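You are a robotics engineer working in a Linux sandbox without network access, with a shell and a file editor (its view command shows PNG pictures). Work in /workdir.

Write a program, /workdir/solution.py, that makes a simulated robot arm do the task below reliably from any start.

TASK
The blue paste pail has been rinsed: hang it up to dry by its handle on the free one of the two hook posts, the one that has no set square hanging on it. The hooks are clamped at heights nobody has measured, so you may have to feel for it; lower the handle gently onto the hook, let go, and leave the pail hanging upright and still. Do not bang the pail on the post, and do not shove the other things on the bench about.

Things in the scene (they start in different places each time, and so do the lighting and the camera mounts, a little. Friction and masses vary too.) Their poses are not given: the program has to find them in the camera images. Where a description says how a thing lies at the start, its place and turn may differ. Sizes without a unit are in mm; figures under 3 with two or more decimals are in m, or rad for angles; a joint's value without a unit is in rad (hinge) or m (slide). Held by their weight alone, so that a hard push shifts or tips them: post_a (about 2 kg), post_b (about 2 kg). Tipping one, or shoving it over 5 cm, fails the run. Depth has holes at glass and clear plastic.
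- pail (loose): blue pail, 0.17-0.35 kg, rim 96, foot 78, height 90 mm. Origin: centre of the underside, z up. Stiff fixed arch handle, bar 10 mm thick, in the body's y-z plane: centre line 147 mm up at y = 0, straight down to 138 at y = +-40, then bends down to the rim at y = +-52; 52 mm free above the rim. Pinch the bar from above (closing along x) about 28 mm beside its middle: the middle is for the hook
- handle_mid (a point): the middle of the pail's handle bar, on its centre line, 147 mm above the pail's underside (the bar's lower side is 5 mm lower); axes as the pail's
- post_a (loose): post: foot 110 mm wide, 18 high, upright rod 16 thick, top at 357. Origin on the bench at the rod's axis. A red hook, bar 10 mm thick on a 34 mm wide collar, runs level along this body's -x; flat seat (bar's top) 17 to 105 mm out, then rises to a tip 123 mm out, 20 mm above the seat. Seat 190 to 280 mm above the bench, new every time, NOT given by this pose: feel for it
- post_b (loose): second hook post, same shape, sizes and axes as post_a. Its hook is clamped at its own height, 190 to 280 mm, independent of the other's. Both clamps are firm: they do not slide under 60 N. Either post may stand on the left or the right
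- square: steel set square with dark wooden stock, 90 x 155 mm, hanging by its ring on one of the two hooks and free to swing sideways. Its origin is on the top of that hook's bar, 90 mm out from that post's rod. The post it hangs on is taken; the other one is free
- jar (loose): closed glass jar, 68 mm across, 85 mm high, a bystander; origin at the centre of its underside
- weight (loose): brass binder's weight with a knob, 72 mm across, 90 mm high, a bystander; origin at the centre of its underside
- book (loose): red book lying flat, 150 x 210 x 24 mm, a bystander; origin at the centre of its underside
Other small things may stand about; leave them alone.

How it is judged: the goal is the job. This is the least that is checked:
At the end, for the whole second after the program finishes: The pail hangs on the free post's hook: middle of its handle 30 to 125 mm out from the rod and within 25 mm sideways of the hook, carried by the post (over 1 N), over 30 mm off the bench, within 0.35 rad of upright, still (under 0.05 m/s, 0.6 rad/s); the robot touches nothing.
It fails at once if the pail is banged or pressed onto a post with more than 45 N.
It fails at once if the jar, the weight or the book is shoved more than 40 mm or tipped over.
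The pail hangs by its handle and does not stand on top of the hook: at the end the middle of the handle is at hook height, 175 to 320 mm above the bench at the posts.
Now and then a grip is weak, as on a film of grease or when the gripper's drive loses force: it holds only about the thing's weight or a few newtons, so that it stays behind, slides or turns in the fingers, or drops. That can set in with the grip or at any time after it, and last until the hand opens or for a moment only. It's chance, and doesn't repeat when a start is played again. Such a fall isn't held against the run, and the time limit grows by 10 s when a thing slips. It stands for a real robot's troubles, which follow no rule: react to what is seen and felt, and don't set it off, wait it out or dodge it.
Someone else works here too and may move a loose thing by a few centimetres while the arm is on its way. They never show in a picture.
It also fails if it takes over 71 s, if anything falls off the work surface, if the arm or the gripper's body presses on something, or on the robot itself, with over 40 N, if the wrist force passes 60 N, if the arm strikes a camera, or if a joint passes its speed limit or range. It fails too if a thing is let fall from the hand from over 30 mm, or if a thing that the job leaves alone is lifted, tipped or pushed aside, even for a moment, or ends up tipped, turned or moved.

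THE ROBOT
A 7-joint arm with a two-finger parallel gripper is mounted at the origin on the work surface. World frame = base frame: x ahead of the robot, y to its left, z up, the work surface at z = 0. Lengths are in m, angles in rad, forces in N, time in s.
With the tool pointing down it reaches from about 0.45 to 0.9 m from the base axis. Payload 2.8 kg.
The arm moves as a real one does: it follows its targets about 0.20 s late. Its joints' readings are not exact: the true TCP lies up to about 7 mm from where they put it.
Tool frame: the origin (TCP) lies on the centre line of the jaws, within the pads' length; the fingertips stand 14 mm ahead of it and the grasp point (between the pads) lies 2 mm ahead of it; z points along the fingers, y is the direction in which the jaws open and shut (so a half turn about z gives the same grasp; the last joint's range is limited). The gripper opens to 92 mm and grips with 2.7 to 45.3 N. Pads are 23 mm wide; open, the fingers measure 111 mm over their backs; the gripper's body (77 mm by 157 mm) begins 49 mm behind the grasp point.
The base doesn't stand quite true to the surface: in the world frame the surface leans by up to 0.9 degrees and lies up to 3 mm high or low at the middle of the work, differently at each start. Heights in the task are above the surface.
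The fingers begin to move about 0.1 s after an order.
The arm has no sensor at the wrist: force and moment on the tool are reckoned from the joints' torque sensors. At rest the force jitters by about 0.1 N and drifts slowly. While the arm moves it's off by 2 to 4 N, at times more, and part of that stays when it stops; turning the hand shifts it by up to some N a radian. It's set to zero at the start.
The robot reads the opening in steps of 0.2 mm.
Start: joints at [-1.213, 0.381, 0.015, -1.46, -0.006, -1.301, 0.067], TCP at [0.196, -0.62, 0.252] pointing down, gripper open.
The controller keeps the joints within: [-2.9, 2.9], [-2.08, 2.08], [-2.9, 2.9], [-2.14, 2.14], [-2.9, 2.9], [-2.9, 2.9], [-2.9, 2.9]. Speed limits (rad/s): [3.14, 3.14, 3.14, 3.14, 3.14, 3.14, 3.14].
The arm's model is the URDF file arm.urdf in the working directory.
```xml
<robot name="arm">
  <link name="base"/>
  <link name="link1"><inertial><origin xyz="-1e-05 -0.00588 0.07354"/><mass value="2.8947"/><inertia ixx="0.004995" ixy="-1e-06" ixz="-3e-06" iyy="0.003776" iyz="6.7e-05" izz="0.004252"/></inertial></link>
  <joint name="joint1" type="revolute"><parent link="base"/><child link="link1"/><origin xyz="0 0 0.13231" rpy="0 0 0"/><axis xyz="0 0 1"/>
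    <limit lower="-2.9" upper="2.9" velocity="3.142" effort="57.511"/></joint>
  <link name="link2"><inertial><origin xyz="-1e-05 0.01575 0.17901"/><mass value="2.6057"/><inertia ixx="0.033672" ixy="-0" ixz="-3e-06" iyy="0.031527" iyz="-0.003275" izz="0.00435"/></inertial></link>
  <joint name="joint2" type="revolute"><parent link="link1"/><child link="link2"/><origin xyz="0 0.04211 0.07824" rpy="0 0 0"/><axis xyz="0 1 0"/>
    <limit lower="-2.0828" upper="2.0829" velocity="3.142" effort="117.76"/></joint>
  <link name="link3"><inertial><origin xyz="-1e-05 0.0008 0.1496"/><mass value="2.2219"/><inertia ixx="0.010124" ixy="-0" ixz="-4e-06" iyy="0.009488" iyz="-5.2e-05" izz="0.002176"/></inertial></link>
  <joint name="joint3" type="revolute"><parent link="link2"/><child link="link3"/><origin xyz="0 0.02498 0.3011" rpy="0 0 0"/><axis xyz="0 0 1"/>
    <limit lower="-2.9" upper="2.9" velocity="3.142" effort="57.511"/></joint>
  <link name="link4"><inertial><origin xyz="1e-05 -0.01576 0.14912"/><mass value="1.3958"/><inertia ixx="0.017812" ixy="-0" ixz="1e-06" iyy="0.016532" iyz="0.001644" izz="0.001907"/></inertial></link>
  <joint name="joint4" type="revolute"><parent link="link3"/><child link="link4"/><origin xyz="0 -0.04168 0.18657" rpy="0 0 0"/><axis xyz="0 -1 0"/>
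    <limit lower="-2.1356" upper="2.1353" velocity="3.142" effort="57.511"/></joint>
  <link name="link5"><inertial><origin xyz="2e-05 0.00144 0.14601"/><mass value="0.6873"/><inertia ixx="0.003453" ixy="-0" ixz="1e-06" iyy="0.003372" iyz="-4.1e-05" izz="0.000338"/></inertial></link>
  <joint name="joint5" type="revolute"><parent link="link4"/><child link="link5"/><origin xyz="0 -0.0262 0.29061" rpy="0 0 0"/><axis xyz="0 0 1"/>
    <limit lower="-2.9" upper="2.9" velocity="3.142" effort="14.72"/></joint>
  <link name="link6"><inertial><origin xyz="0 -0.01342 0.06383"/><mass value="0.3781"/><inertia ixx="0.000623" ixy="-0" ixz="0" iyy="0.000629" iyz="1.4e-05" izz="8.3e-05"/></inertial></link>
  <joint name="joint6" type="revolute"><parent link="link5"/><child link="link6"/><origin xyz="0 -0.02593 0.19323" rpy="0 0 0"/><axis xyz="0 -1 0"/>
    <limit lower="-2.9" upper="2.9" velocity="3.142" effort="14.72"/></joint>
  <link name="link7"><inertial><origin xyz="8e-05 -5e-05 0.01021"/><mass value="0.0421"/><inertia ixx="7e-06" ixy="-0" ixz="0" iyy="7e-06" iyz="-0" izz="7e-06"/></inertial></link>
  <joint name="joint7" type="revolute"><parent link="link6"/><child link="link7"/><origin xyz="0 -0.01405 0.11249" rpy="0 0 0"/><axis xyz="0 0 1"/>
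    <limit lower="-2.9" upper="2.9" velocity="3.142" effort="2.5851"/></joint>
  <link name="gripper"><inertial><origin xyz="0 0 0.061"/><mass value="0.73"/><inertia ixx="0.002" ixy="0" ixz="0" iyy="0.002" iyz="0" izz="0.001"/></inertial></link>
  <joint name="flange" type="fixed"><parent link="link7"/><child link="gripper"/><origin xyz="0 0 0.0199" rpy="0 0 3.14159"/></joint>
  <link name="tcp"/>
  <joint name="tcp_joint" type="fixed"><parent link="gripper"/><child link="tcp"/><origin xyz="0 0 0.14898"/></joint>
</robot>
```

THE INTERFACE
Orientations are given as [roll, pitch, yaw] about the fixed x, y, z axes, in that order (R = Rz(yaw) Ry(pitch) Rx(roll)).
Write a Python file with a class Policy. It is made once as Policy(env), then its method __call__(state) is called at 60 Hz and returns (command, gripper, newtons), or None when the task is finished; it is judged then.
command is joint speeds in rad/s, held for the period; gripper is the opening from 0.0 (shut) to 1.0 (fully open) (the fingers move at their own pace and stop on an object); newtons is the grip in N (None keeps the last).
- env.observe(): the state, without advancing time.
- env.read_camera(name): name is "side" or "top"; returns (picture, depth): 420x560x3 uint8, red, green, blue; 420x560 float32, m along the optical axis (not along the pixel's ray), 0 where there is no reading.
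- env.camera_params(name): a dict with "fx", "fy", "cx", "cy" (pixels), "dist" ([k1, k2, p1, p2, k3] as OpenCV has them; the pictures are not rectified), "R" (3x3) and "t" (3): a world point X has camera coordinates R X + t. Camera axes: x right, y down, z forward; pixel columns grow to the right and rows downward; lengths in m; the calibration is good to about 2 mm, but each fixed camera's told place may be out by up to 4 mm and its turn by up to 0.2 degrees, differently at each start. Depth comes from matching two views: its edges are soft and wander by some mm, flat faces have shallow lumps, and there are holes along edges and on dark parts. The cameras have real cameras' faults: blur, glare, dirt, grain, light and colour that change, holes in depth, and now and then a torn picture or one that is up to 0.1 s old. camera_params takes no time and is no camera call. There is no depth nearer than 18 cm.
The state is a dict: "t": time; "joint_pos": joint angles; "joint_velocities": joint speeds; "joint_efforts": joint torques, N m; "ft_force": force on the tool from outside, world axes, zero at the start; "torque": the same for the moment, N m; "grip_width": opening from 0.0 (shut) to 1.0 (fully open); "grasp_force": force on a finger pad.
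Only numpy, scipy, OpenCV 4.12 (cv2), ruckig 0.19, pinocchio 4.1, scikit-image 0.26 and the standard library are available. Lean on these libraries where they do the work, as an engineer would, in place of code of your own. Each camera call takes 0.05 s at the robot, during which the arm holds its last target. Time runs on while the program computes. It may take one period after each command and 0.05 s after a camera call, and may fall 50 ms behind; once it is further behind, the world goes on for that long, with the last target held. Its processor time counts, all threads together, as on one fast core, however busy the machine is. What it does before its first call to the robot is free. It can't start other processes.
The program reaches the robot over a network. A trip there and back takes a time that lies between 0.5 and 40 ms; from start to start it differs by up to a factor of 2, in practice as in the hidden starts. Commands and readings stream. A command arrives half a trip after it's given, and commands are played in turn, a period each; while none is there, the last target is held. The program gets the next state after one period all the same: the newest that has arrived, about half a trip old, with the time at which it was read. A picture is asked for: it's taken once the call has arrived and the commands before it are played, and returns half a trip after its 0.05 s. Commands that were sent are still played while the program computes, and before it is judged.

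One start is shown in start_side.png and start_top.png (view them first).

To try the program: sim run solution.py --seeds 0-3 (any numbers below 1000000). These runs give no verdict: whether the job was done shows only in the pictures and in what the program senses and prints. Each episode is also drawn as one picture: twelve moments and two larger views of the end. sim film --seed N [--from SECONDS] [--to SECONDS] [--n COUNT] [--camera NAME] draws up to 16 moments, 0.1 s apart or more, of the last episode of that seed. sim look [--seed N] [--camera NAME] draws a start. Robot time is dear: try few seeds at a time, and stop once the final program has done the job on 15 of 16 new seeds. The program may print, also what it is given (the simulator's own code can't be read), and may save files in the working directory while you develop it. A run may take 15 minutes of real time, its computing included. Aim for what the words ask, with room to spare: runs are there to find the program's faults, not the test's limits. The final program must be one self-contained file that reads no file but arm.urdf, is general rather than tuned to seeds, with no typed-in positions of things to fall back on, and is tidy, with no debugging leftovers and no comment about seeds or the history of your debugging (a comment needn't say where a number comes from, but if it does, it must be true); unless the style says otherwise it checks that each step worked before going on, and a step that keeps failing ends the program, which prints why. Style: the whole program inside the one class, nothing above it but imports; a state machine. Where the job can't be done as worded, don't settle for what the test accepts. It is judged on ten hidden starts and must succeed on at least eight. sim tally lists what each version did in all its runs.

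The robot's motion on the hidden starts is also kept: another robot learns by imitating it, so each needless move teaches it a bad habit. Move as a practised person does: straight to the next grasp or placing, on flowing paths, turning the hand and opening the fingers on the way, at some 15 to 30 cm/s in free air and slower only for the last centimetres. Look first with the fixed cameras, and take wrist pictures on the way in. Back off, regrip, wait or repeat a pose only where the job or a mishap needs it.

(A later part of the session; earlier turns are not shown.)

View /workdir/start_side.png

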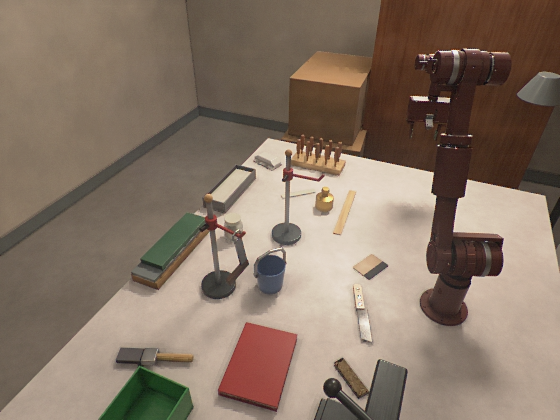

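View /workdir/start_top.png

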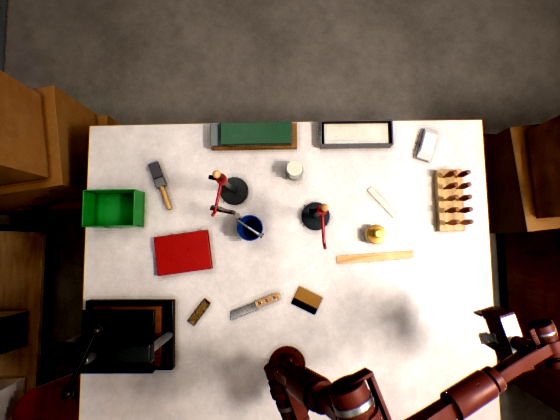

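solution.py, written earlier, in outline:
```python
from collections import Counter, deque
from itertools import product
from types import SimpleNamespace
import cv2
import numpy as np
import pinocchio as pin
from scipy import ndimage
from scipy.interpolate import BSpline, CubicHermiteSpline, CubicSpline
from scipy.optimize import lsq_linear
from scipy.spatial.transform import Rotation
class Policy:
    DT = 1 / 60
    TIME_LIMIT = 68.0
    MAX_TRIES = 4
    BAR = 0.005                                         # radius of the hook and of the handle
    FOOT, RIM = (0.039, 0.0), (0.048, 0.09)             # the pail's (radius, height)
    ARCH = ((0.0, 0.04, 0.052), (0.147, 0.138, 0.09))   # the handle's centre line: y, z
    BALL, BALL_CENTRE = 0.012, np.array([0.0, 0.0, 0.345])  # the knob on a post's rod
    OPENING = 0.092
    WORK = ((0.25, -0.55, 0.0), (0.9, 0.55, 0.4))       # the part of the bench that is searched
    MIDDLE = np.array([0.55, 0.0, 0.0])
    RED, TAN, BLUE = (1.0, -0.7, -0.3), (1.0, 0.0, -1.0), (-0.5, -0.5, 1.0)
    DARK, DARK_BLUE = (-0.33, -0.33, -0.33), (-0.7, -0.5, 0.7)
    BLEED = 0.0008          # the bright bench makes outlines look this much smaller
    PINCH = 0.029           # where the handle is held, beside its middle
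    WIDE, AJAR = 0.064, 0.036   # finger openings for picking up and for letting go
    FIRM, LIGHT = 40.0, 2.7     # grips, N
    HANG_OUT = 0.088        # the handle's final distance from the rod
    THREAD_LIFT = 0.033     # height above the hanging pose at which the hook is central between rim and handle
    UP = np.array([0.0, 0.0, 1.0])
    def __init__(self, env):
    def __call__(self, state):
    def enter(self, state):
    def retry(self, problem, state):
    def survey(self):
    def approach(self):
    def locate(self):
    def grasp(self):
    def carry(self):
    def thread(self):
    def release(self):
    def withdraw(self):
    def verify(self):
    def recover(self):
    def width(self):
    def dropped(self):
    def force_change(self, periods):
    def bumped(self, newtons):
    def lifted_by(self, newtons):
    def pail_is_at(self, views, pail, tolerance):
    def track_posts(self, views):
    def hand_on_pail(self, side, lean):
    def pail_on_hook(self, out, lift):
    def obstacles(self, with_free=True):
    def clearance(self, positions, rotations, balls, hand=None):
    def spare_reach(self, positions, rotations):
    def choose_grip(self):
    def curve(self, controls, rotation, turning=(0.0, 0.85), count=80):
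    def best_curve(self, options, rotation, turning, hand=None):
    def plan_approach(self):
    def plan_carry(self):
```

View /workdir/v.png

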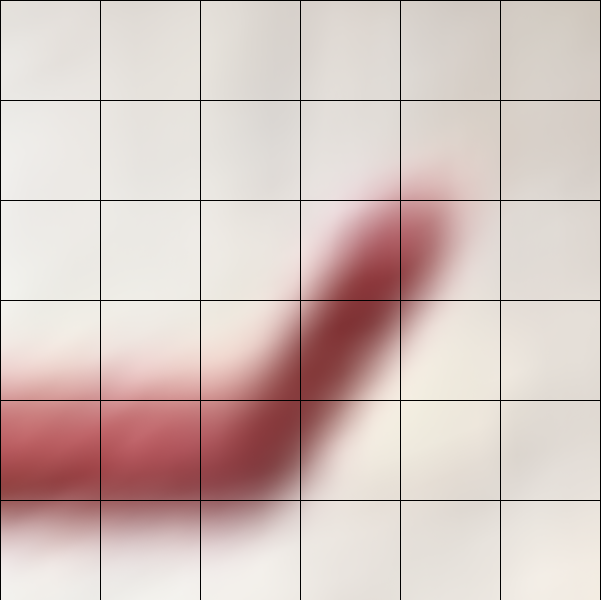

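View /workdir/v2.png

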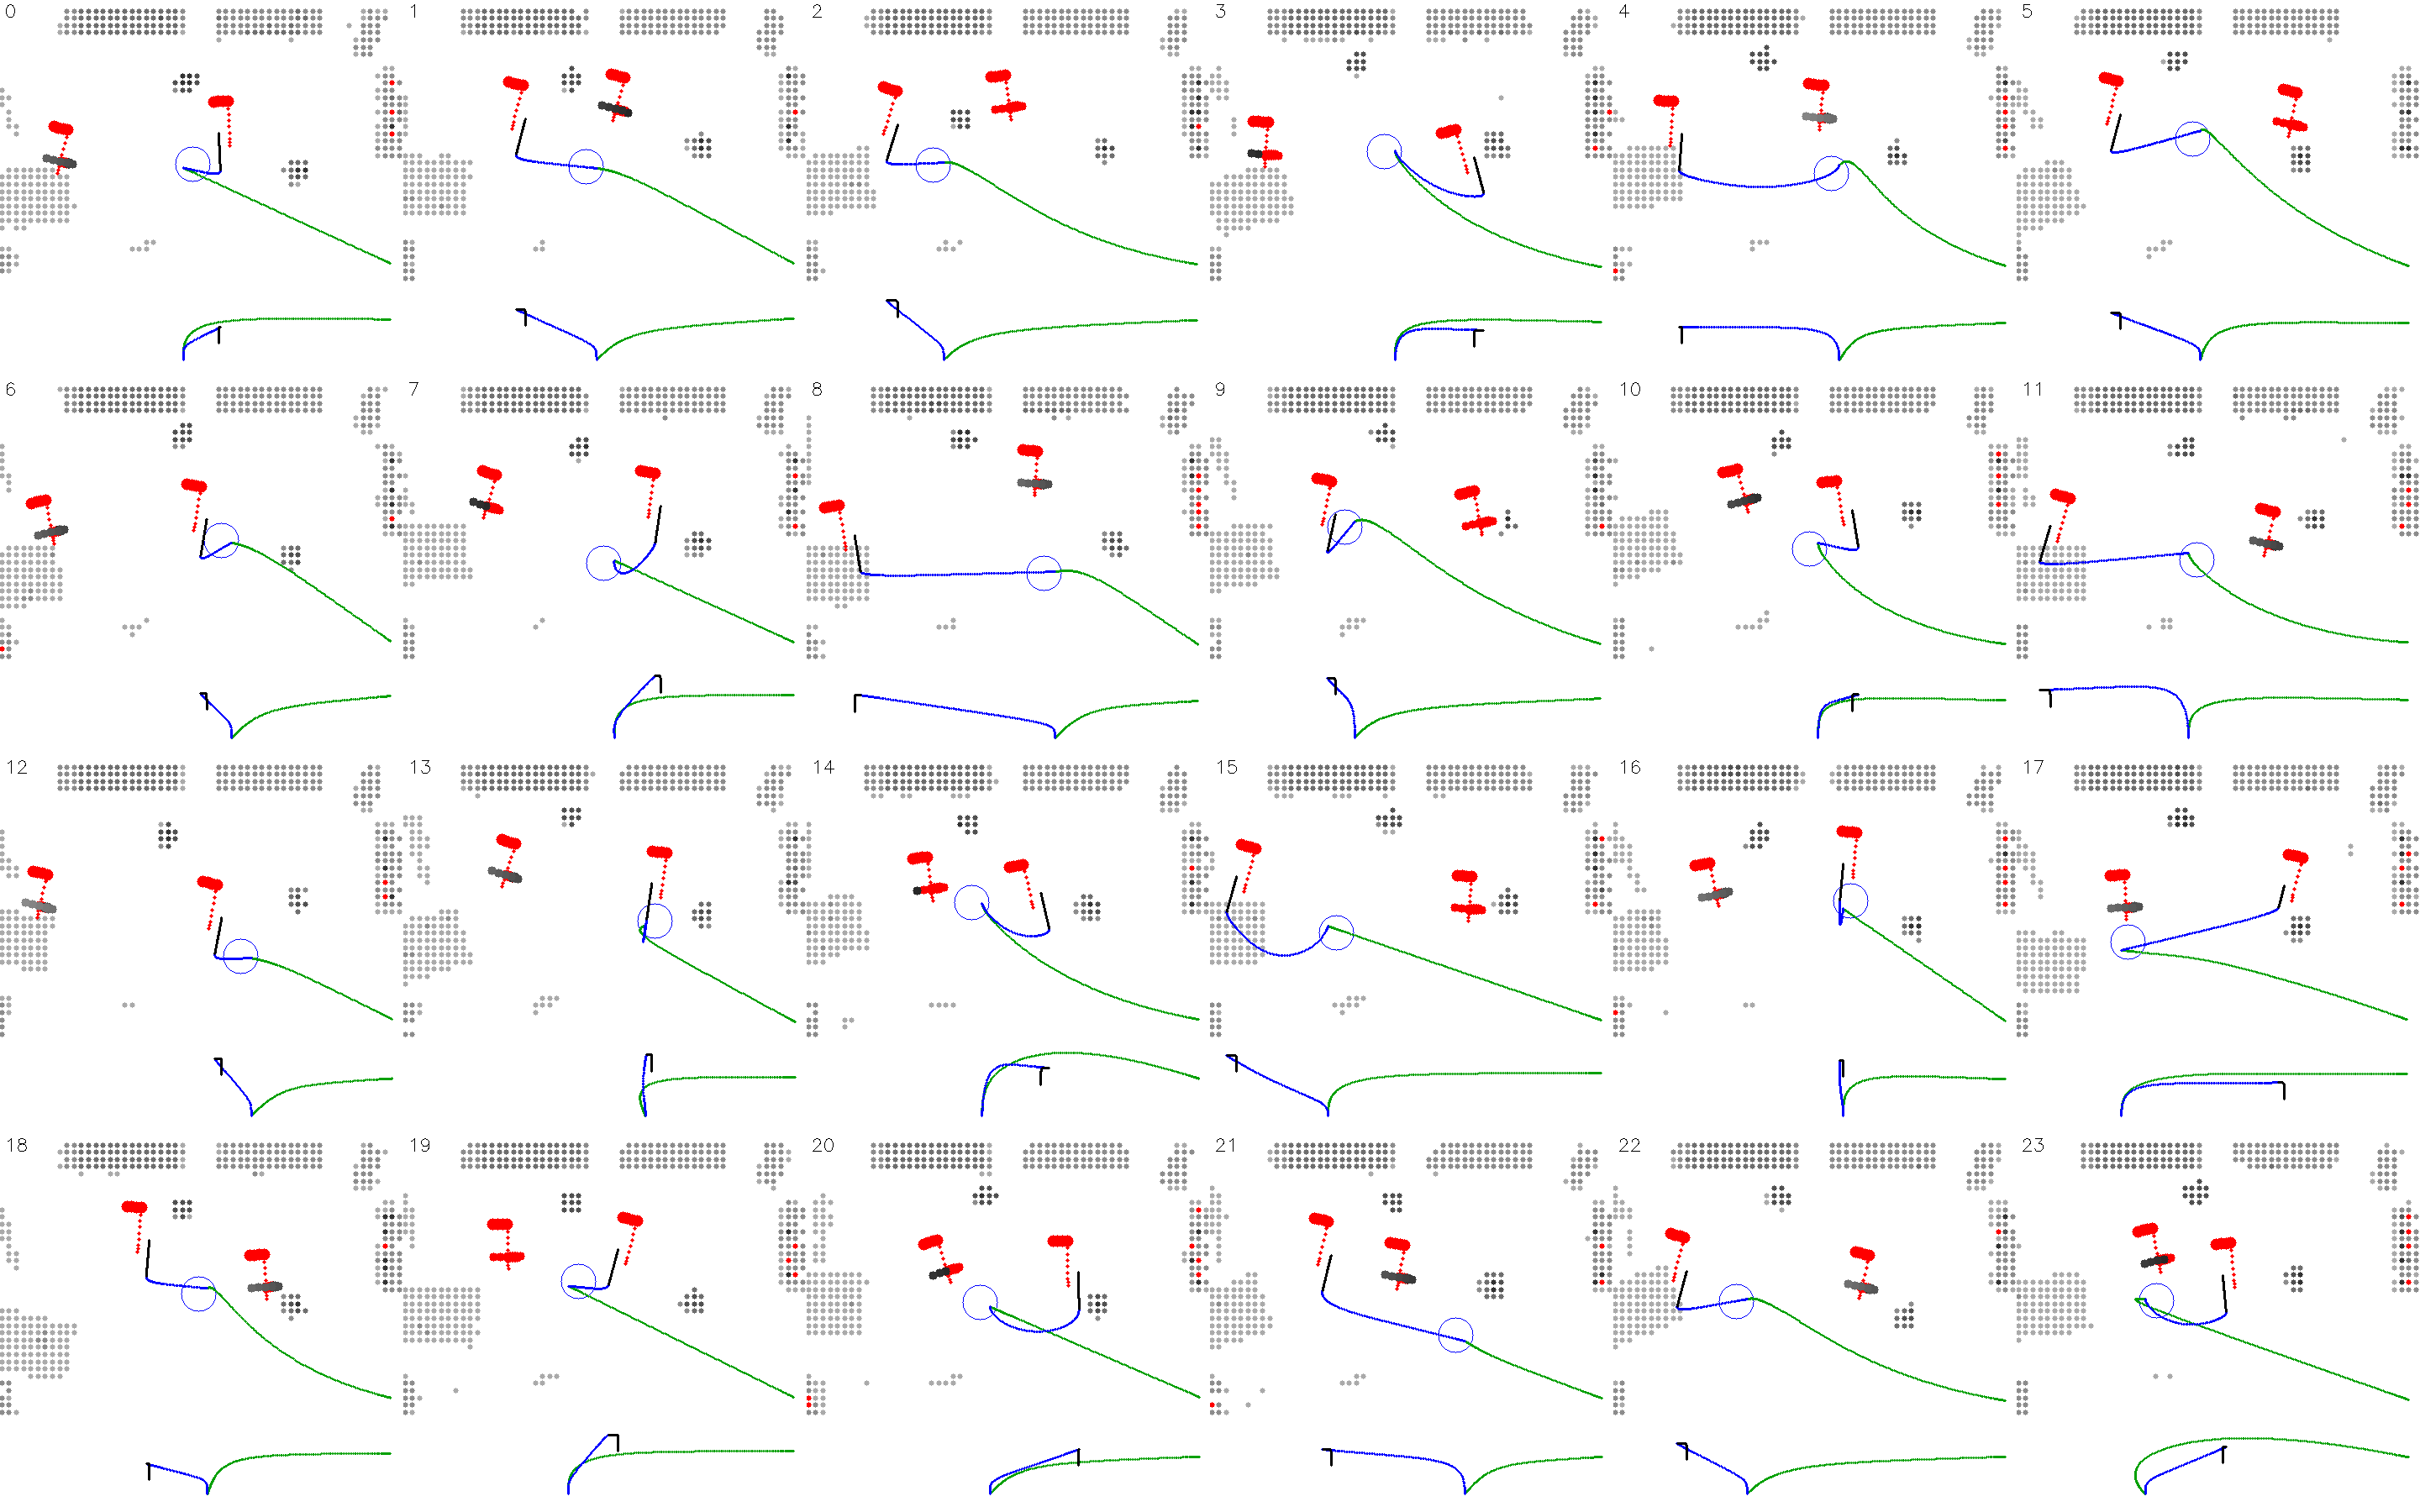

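```bash
cd /workdir; mkdir -p logs; cat > devtail.txt <<'E'


import pickle, time, os
_P = Policy
class Policy(_P):
    def __init__(s, env):
        super().__init__(env)
        s.log=[]; s.pics=[]; s.name='survey'; s.events=[]; s.extra=None
    def take(s, name):
        v=super().take(name)
        s.pics.append((s.state['t'],s.name,name,v.picture,v.depth,s.env.observe()))
        return v
    def enter(s, st):
        s.name=st.__name__; s.events.append((round(s.state['t'],2),s.name)); super().enter(st)
    def __call__(s, st):
        if s.extra is not None:
            s.state=st
            s.extra-=1
            if s.extra%2==0: s.take('side')
            if s.extra==1: s.take('top')
            if s.extra>0: return np.zeros(7), s.opening/s.OPENING, None
            return s.dump()
        r=super().__call__(st)
        r=s.meddle(r)
        if s.target is not None:
            s.log.append(dict(st,name=s.name,target=s.target.homogeneous.copy(),tcp=s.measured_tcp().homogeneous.copy(),opening=s.opening,newtons=s.newtons,q=s.joints.copy()))
        if r is None:
            s.events.append((round(st['t'],2),'END')); s.name='extra'; s.extra=EXTRA
            return np.zeros(7), s.opening/s.OPENING, None
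        return r
    def meddle(s, r): return r
    def dump(s):
        fn='logs/%d_%d.pkl'%(time.time(),os.getpid())
        keep={k:getattr(s,k) for k in ('free','taken','pail','grip','base','cameras','clutter')}
        pickle.dump(dict(log=s.log,pics=s.pics,keep=keep,params={c+'_p':s.env.camera_params(c) for c in s.cameras}),open(fn,'wb'))
        print(fn,s.events)
EXTRA=20
E
cat solution.py devtail.txt > dev.py; time sim run dev.py --seeds 0-2
```

```text
seed 0: ran (14.42 s, 0.19 s of it while the program computed)
  peaks (forces smoothed over 0.04 s; joint_speed as a share of its limit): {'wrist_N': 5.8, 'joint_speed': 0.38}
  printed:
    logs/1799219988_7612.pkl [(0.07, 'approach'), (4.4, 'grasp'), (4.77, 'carry'), (6.45, 'thread'), (9.82, 'release'), (11.24, 'withdraw'), (12.11, 'verify'), (12.21, 'END')]
seed 1: ran (14.17 s, 0.17 s of it while the program computed)
  peaks (forces smoothed over 0.04 s; joint_speed as a share of its limit): {'wrist_N': 6.65, 'joint_speed': 0.2}
  printed:
    logs/1799219986_7614.pkl [(0.02, 'approach'), (4.12, 'grasp'), (4.47, 'carry'), (6.58, 'thread'), (9.51, 'release'), (10.93, 'withdraw'), (11.79, 'verify'), (11.89, 'END')]
seed 2: ran (13.93 s, 0.08 s of it while the program computed)
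  peaks (forces smoothed over 0.04 s; joint_speed as a share of its limit): {'wrist_N': 5.93, 'joint_speed': 0.3}
  printed:
    logs/1799219987_7616.pkl [(0.02, 'approach'), (3.76, 'grasp'), (4.12, 'carry'), (6.01, 'thread'), (9.35, 'release'), (10.77, 'withdraw'), (11.63, 'verify'), (11.73, 'END')]
seed 0 drawn, picture: /workdir/pics/film_27_0.png
seed 1 drawn, picture: /workdir/pics/film_27_1.png
seed 2 drawn, picture: /workdir/pics/film_27_2.png
3 run

real	0m27.668s
user	0m0.015s
sys	0m0.014s
```

View /workdir/pics/film_27_0.png

```bash
cd /workdir; cat > plot.py <<'E'
import pickle,sys,numpy as np,cv2
out=[]
for fn in sys.argv[1:]:
    d=pickle.load(open(fn,'rb'));L=d['log'];t=np.array([l['t'] for l in L]);g=lambda k:np.array([l[k] for l in L])
    tcp,tg=g('tcp'),g('target')
    tq=np.einsum('nij,ni->nj',tcp[:,:3,:3],g('torque'))
    panels=[('force',g('ft_force'),8),('torque tool',tq,.3),('tcp-target mm',(tcp-tg)[:,:3,3]*1e3,8),('speed',np.gradient(tcp[:,:3,3],t+np.arange(len(t))*1e-5,axis=0),.3),('width,grip',np.c_[g('grip_width')*92,g('grasp_force')]-30,35)]
    W=1800;H=120;im=np.full((H*len(panels),W,3),255,np.uint8);X=lambda x:(x/max(13,t[-1])*W).astype(int)
    for i,(n,v,s) in enumerate(panels):
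        for k in(-.5,0,.5):cv2.line(im,(0,int(i*H+H/2+k*H/2)),(W,int(i*H+H/2+k*H/2)),(210,)*3)
        cv2.line(im,(0,i*H),(W,i*H),(0,)*3)
        for j in range(v.shape[1]): cv2.polylines(im,[np.c_[X(t),(i*H+H/2-np.clip(v[:,j]/s,-1,1)*H/2).astype(int)].astype(np.int32)],False,[(0,0,255),(0,160,0),(255,0,0)][j])
        cv2.putText(im,f'{n} +-{s}',(2,i*H+14),0,.5,(0,0,0))
    N=g('name')
    for k in np.flatnonzero(N[1:]!=N[:-1]): cv2.line(im,(X(t)[k],0),(X(t)[k],999),(120,)*3);cv2.putText(im,f'{N[k+1]} {t[k]:.1f}',(X(t)[k],12+12*(k%2)),0,.4,(0,0,0))
    out.append(im)
cv2.imwrite('v.png',np.vstack(out))
E
python plot.py logs/*.pkl
```

View /workdir/v.png

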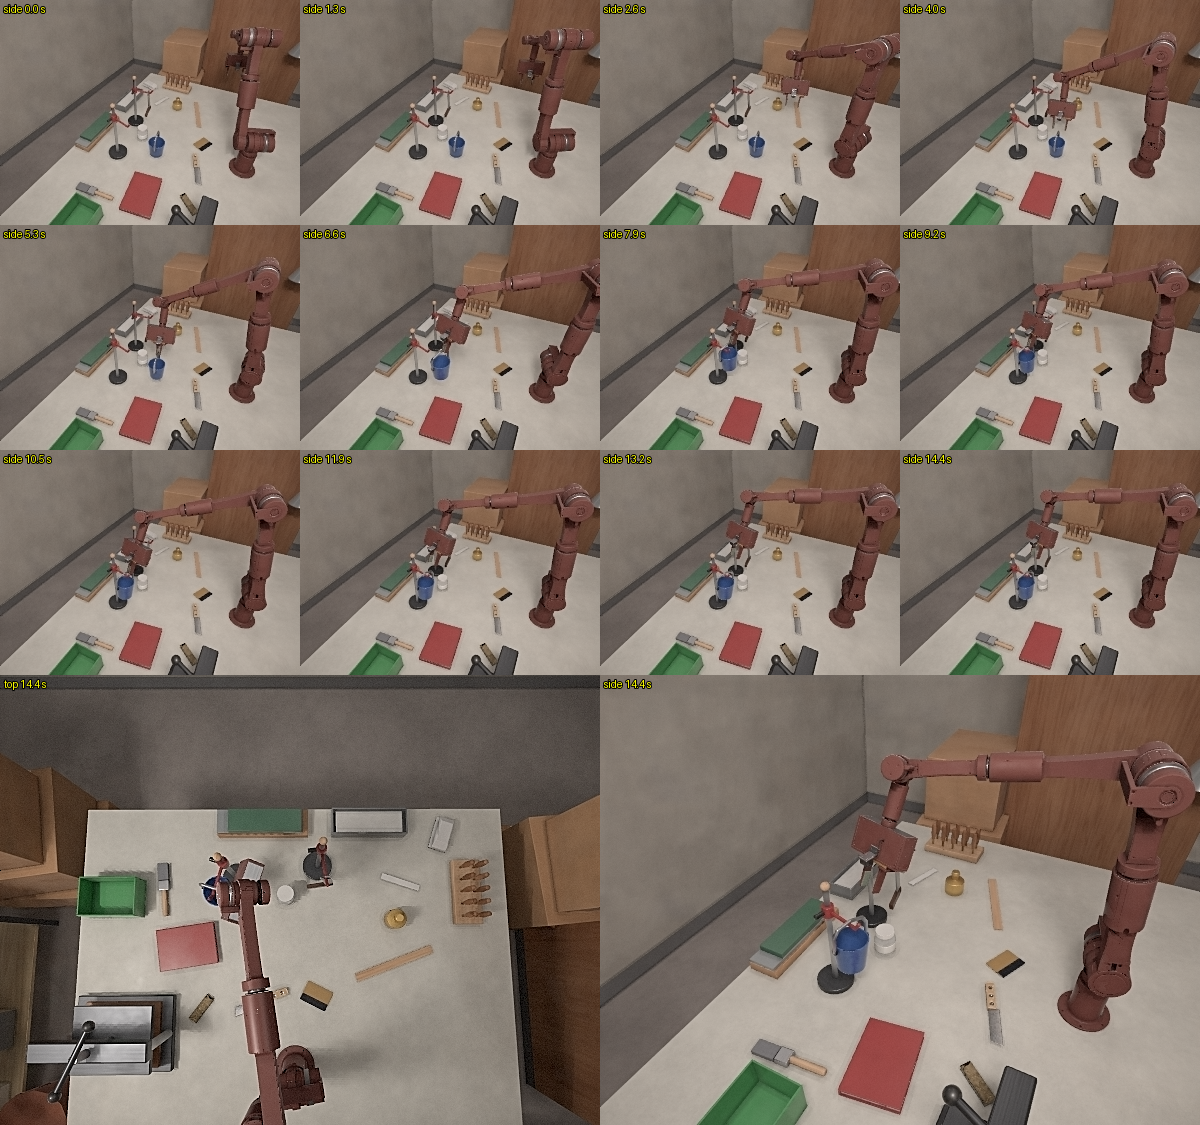

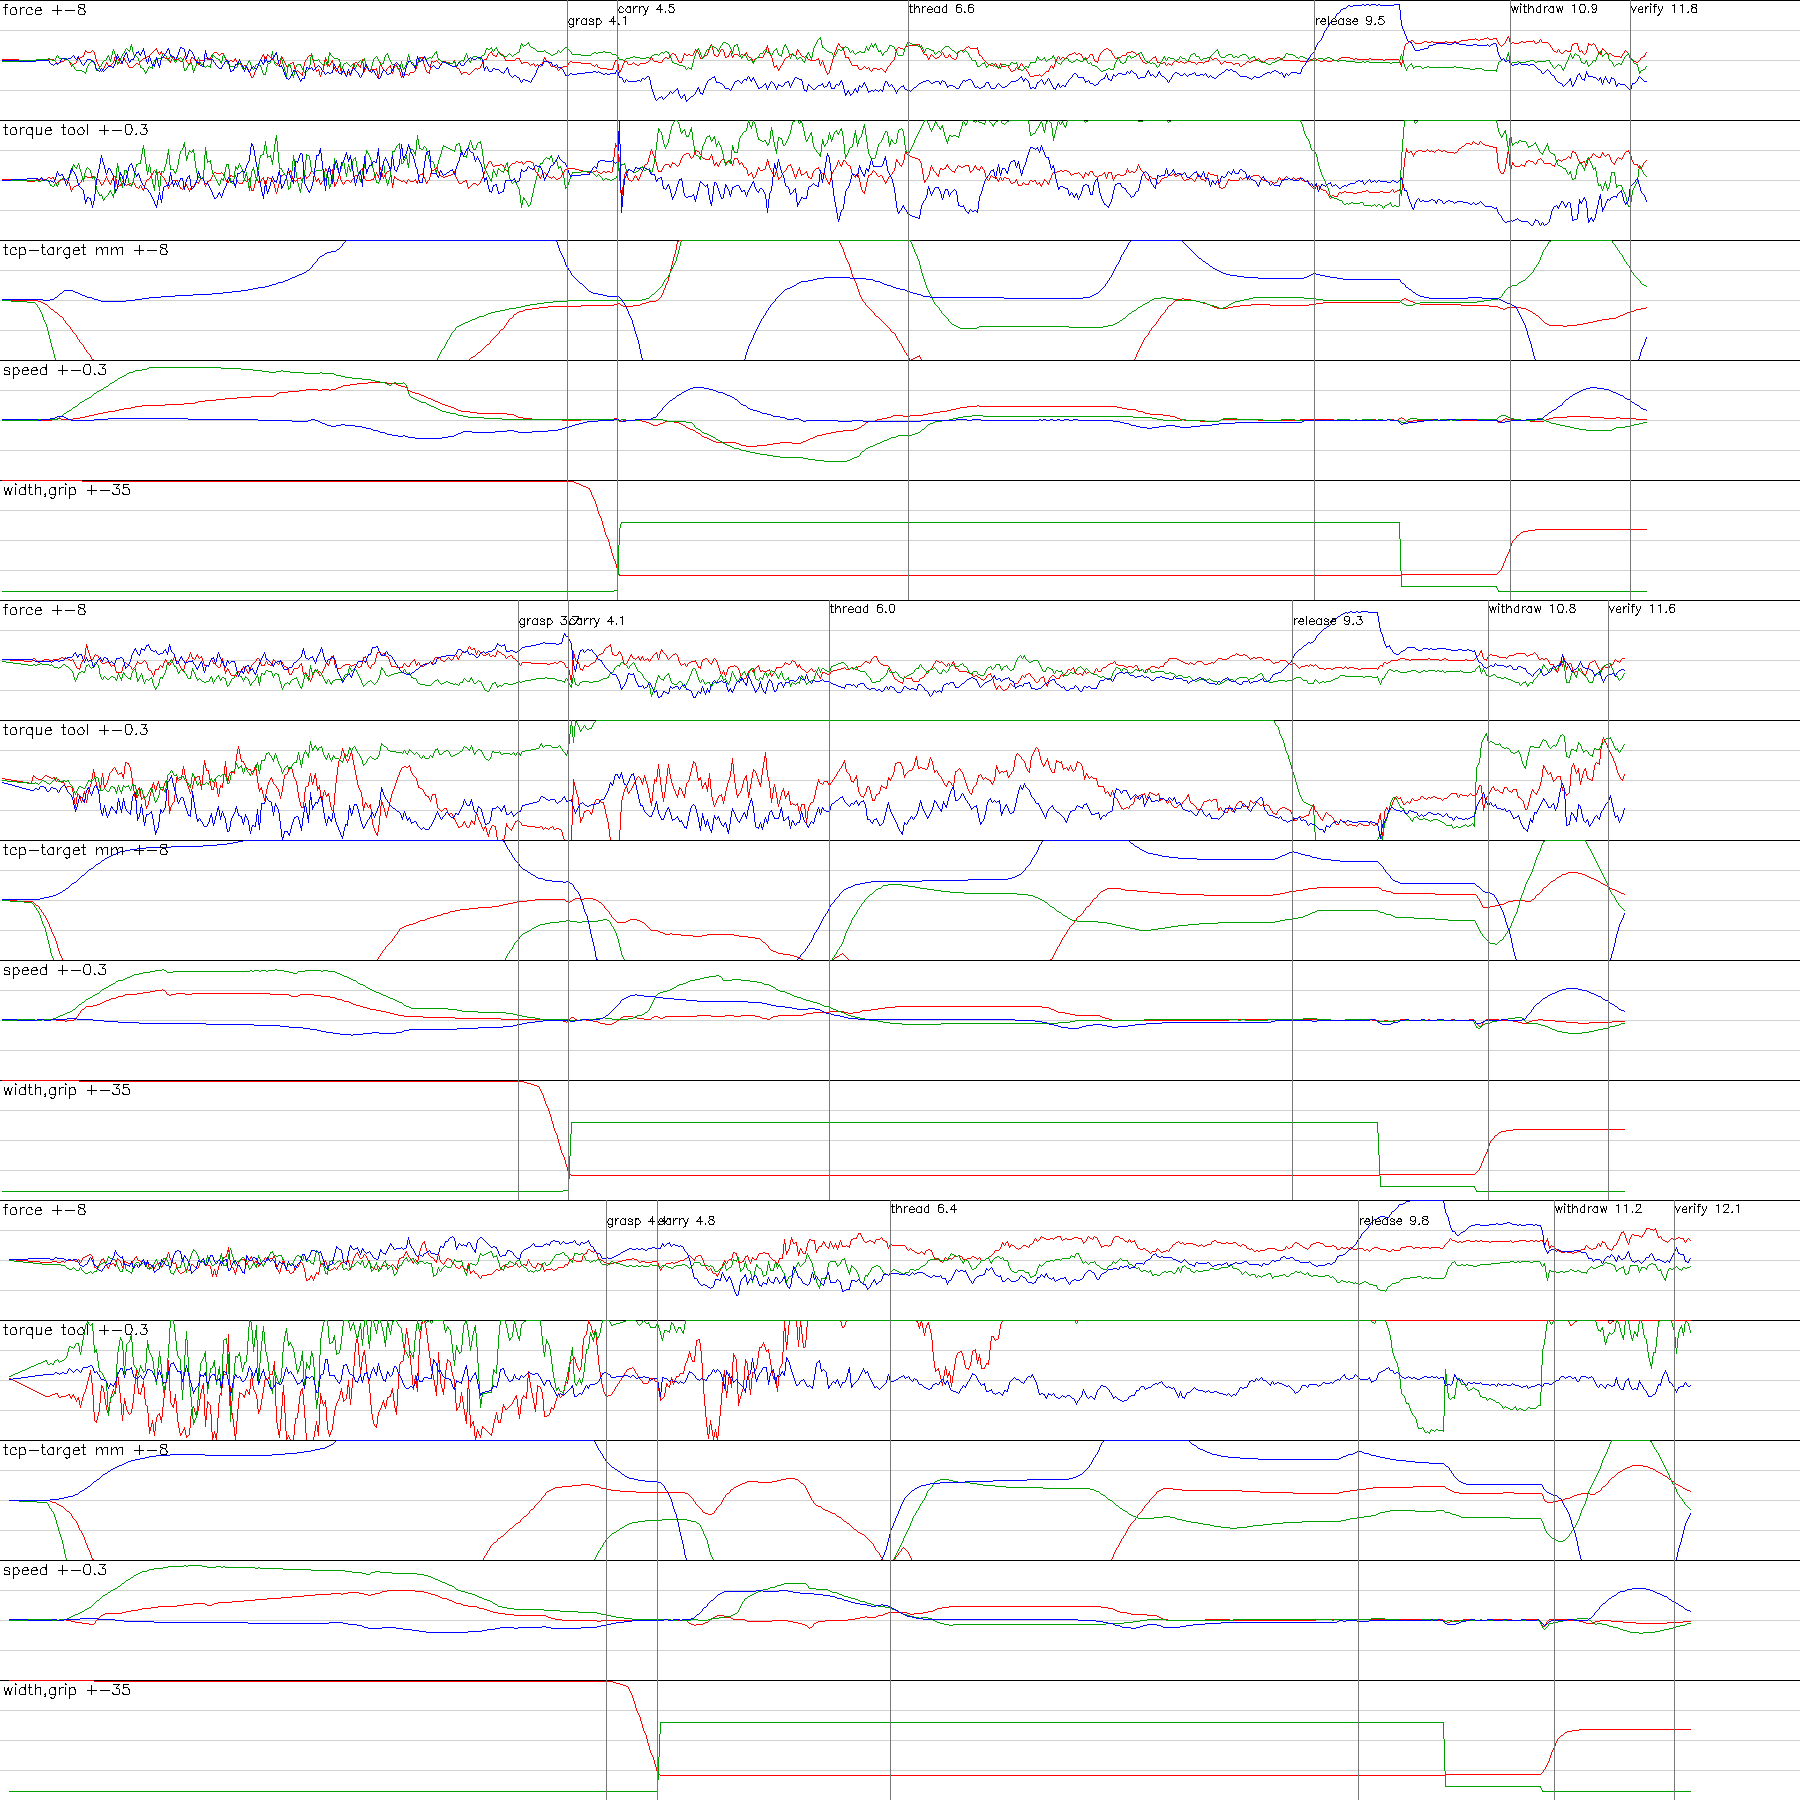

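```bash
cd /workdir; cat > ana.py <<'E'
import pickle,sys,numpy as np,cv2
from solution import *
np.set_printoptions(precision=1,suppress=True,linewidth=200)
class Env:
    def __init__(s,d): s.d=d
    def camera_params(s,n): return s.d[n+'_p']
def load(fn):
    d=pickle.load(open(fn,'rb'));p=Policy(Env(d['params']))
    for k,v in d['keep'].items(): setattr(p,k,v)
    return d,p
def view(p,x):
    p.state=x[5];return SimpleNamespace(camera=p.cameras[x[2]],picture=x[3],depth=x[4])
def overlay(p,v,pail,S=4,w=55):
    im=cv2.resize(v.picture[...,::-1],None,fx=S,fy=S,interpolation=cv2.INTER_CUBIC)
    y=np.linspace(-.052,.052,15)
    for P,c in ((p.cone_outline(p.local(pail,v.camera.pose.translation),p.FOOT,p.RIM,32)[0],(0,255,0)),(np.c_[0*y,y,np.interp(abs(y),*p.ARCH)],(0,255,255))):
        for u,t in zip(*p.project(v.camera,p.place(pail,P))): cv2.circle(im,(int((u+.5)*S),int((t+.5)*S)),1,c,-1)
    u,t=p.project(v.camera,p.place(pail,[0,0,.13]));return im[int(t-w)*S:int(t+w)*S,int(u-w)*S:int(u+w)*S]
if __name__=='__main__':
  rows=[]
  for fn in sys.argv[1:]:
    d,p=load(fn);L=d['log'];print(fn)
    for l in [L[0],L[3],L[8]]+[[l for l in L if l['name']==n][-1] for n in ('grasp','release')]: print('  ',l['name'],l['t'],(l['joint_pos']-l['q'])*1e3,(l['joint_pos']-[-1.213,0.381,0.015,-1.46,-0.006,-1.301,0.067])*1e3 if l['t']<1 else '')
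    nom=p.pail_on_hook(p.HANG_OUT,0);o=[]
    th=[l for l in L if l['name']=='thread'][-1];print('   contact',p.local(nom,(pin.SE3(th['tcp'])*p.grip.hand.inverse()).translation)*1e3)
    for x in d['pics']:
        if x[1]=='extra' and x[2]=='side':
            f,s=p.fit_pail([view(p,x)],nom,(.02,.003,.001,.01,.01),(0,0,.14));o.append(np.r_[p.local(nom,p.place(f,[0,0,.045]))*1e3-[0,0,45],s*100])
    print(np.array(o).T)
    r=[]
    for x in d['pics'][2:6]+d['pics'][-2:]:
        v=view(p,x);pl=p.grip.pail if x[1] in('approach','grasp') else nom if x[1]=='extra' else p.measured_tcp()*p.grip.hand.inverse()
        r.append(overlay(p,v,pl,3,55))
    rows.append(np.hstack(r))
  cv2.imwrite('v.png',np.vstack(rows))
E
python ana.py logs/*.pkl
```

View /workdir/v.png

```text
logs/1799219986_7614.pkl
   approach 0.0167 [-0.2  0.1  0.2  0.1 -0.1 -0.  -0. ] [-1.5 -0.1  2.6  0.   0.2  2.7  0.5]
   approach 0.2833 [-1.4  1.8  0.7  2.6 -0.3 -0.7 -0.7] [-1.5 -0.1  2.6  0.1  0.1  2.7  0.5]
   approach 0.3667 [-5.7  9.4  1.6 13.1 -0.8 -3.4 -4.2] [-1.5 -0.3  2.6  0.1  0.1  2.7  0.5]
   grasp 4.4583 [ 1.8 -0.3 -2.2  0.5  0.1 -2.4  0.7] 
   release 10.9083 [ 2.4  0.6 -2.8 -1.5  3.9 -3.2  2. ] 
   contact [-0.7  0.4  2.3]
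[[-4.8 -4.6 -5.  -5.4 -5.3 -4.9 -4.4 -4.6 -4.5 -4.6]
 [-1.8  3.1  6.2  7.8  2.5 -3.1 -6.9 -7.  -1.4  6.2]
 [ 1.1  0.3 -0.3  0.6 -0.7  0.9  1.1  0.3  0.2 -0.3]
 [80.3 89.4 89.4 84.8 89.4 81.8 72.7 80.3 84.8 86.4]]
logs/1799219987_7616.pkl
   approach 0.0167 [-0.2  0.   0.2  0.1 -0.1 -0.  -0. ] [ 2.3  2.7  2.8 -2.5  2.9  2.7  1.1]
   approach 0.2583 [-1.8  1.4  0.6  2.1 -0.3 -0.7 -1.1] [ 2.3  2.7  2.7 -2.5  2.9  2.7  1.1]
   approach 0.3417 [-7.7  7.2  1.4 10.7 -0.8 -3.3 -6.3] [ 2.3  2.7  2.7 -2.5  2.9  2.7  1.1]
   grasp 4.1083 [-2.2 -3.  -2.6  2.6 -3.1 -4.3 -4.8] 
   release 10.75 [-2.8 -1.9 -3.4  1.  -8.6 -6.3 -0.3] 
   contact [ 2.6 -2.2  0.4]
[[ 8.   8.   7.4  7.6  7.5  7.7  7.6  7.6  7.6  7.4]
 [-3.8  0.7  3.7  4.4  2.1 -2.2 -5.3 -5.3 -1.9  3.2]
 [-0.3 -0.3 -0.3 -0.2 -0.  -0.1 -0.1 -0.   0.1 -0.3]
 [59.1 54.5 56.1 56.1 54.5 54.5 57.6 57.6 56.1 54.5]]
logs/1799219988_7612.pkl
   approach 0.0667 [-0.2  0.1  0.2  0.1 -0.1 -0.1 -0. ] [ 2.2  2.7  2.7 -2.5  2.9  2.7  1. ]
   approach 0.3667 [-1.4  1.9  0.7  2.6 -0.3 -0.8 -0.7] [ 2.2  2.7  2.7 -2.5  2.9  2.7  1. ]
   approach 0.45 [-5.5  9.6  1.6 13.7 -0.8 -4.1 -3.9] [ 2.2  2.7  2.7 -2.5  2.9  2.7  1. ]
   grasp 4.75 [-2.1 -2.9 -2.4  2.8 -2.9 -2.8 -0.9] 
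   release 11.225 [-2.5 -1.7 -3.   0.6 -8.7 -5.9  0.6] 
   contact [ 2.9 -1.7  0. ]
[[ 5.7  5.2  5.3  5.9  5.7  5.6  5.2  5.9  6.1  5.2]
 [-5.1 -1.9  1.8  1.9  1.5 -2.2 -4.4 -6.8 -5.5  0.7]
 [-0.7 -0.3 -0.8 -0.8 -0.8 -0.3 -0.5 -0.6 -0.7 -0.5]
 [53.  43.9 48.5 39.4 43.9 40.9 50.  51.5 54.5 40.9]]
```

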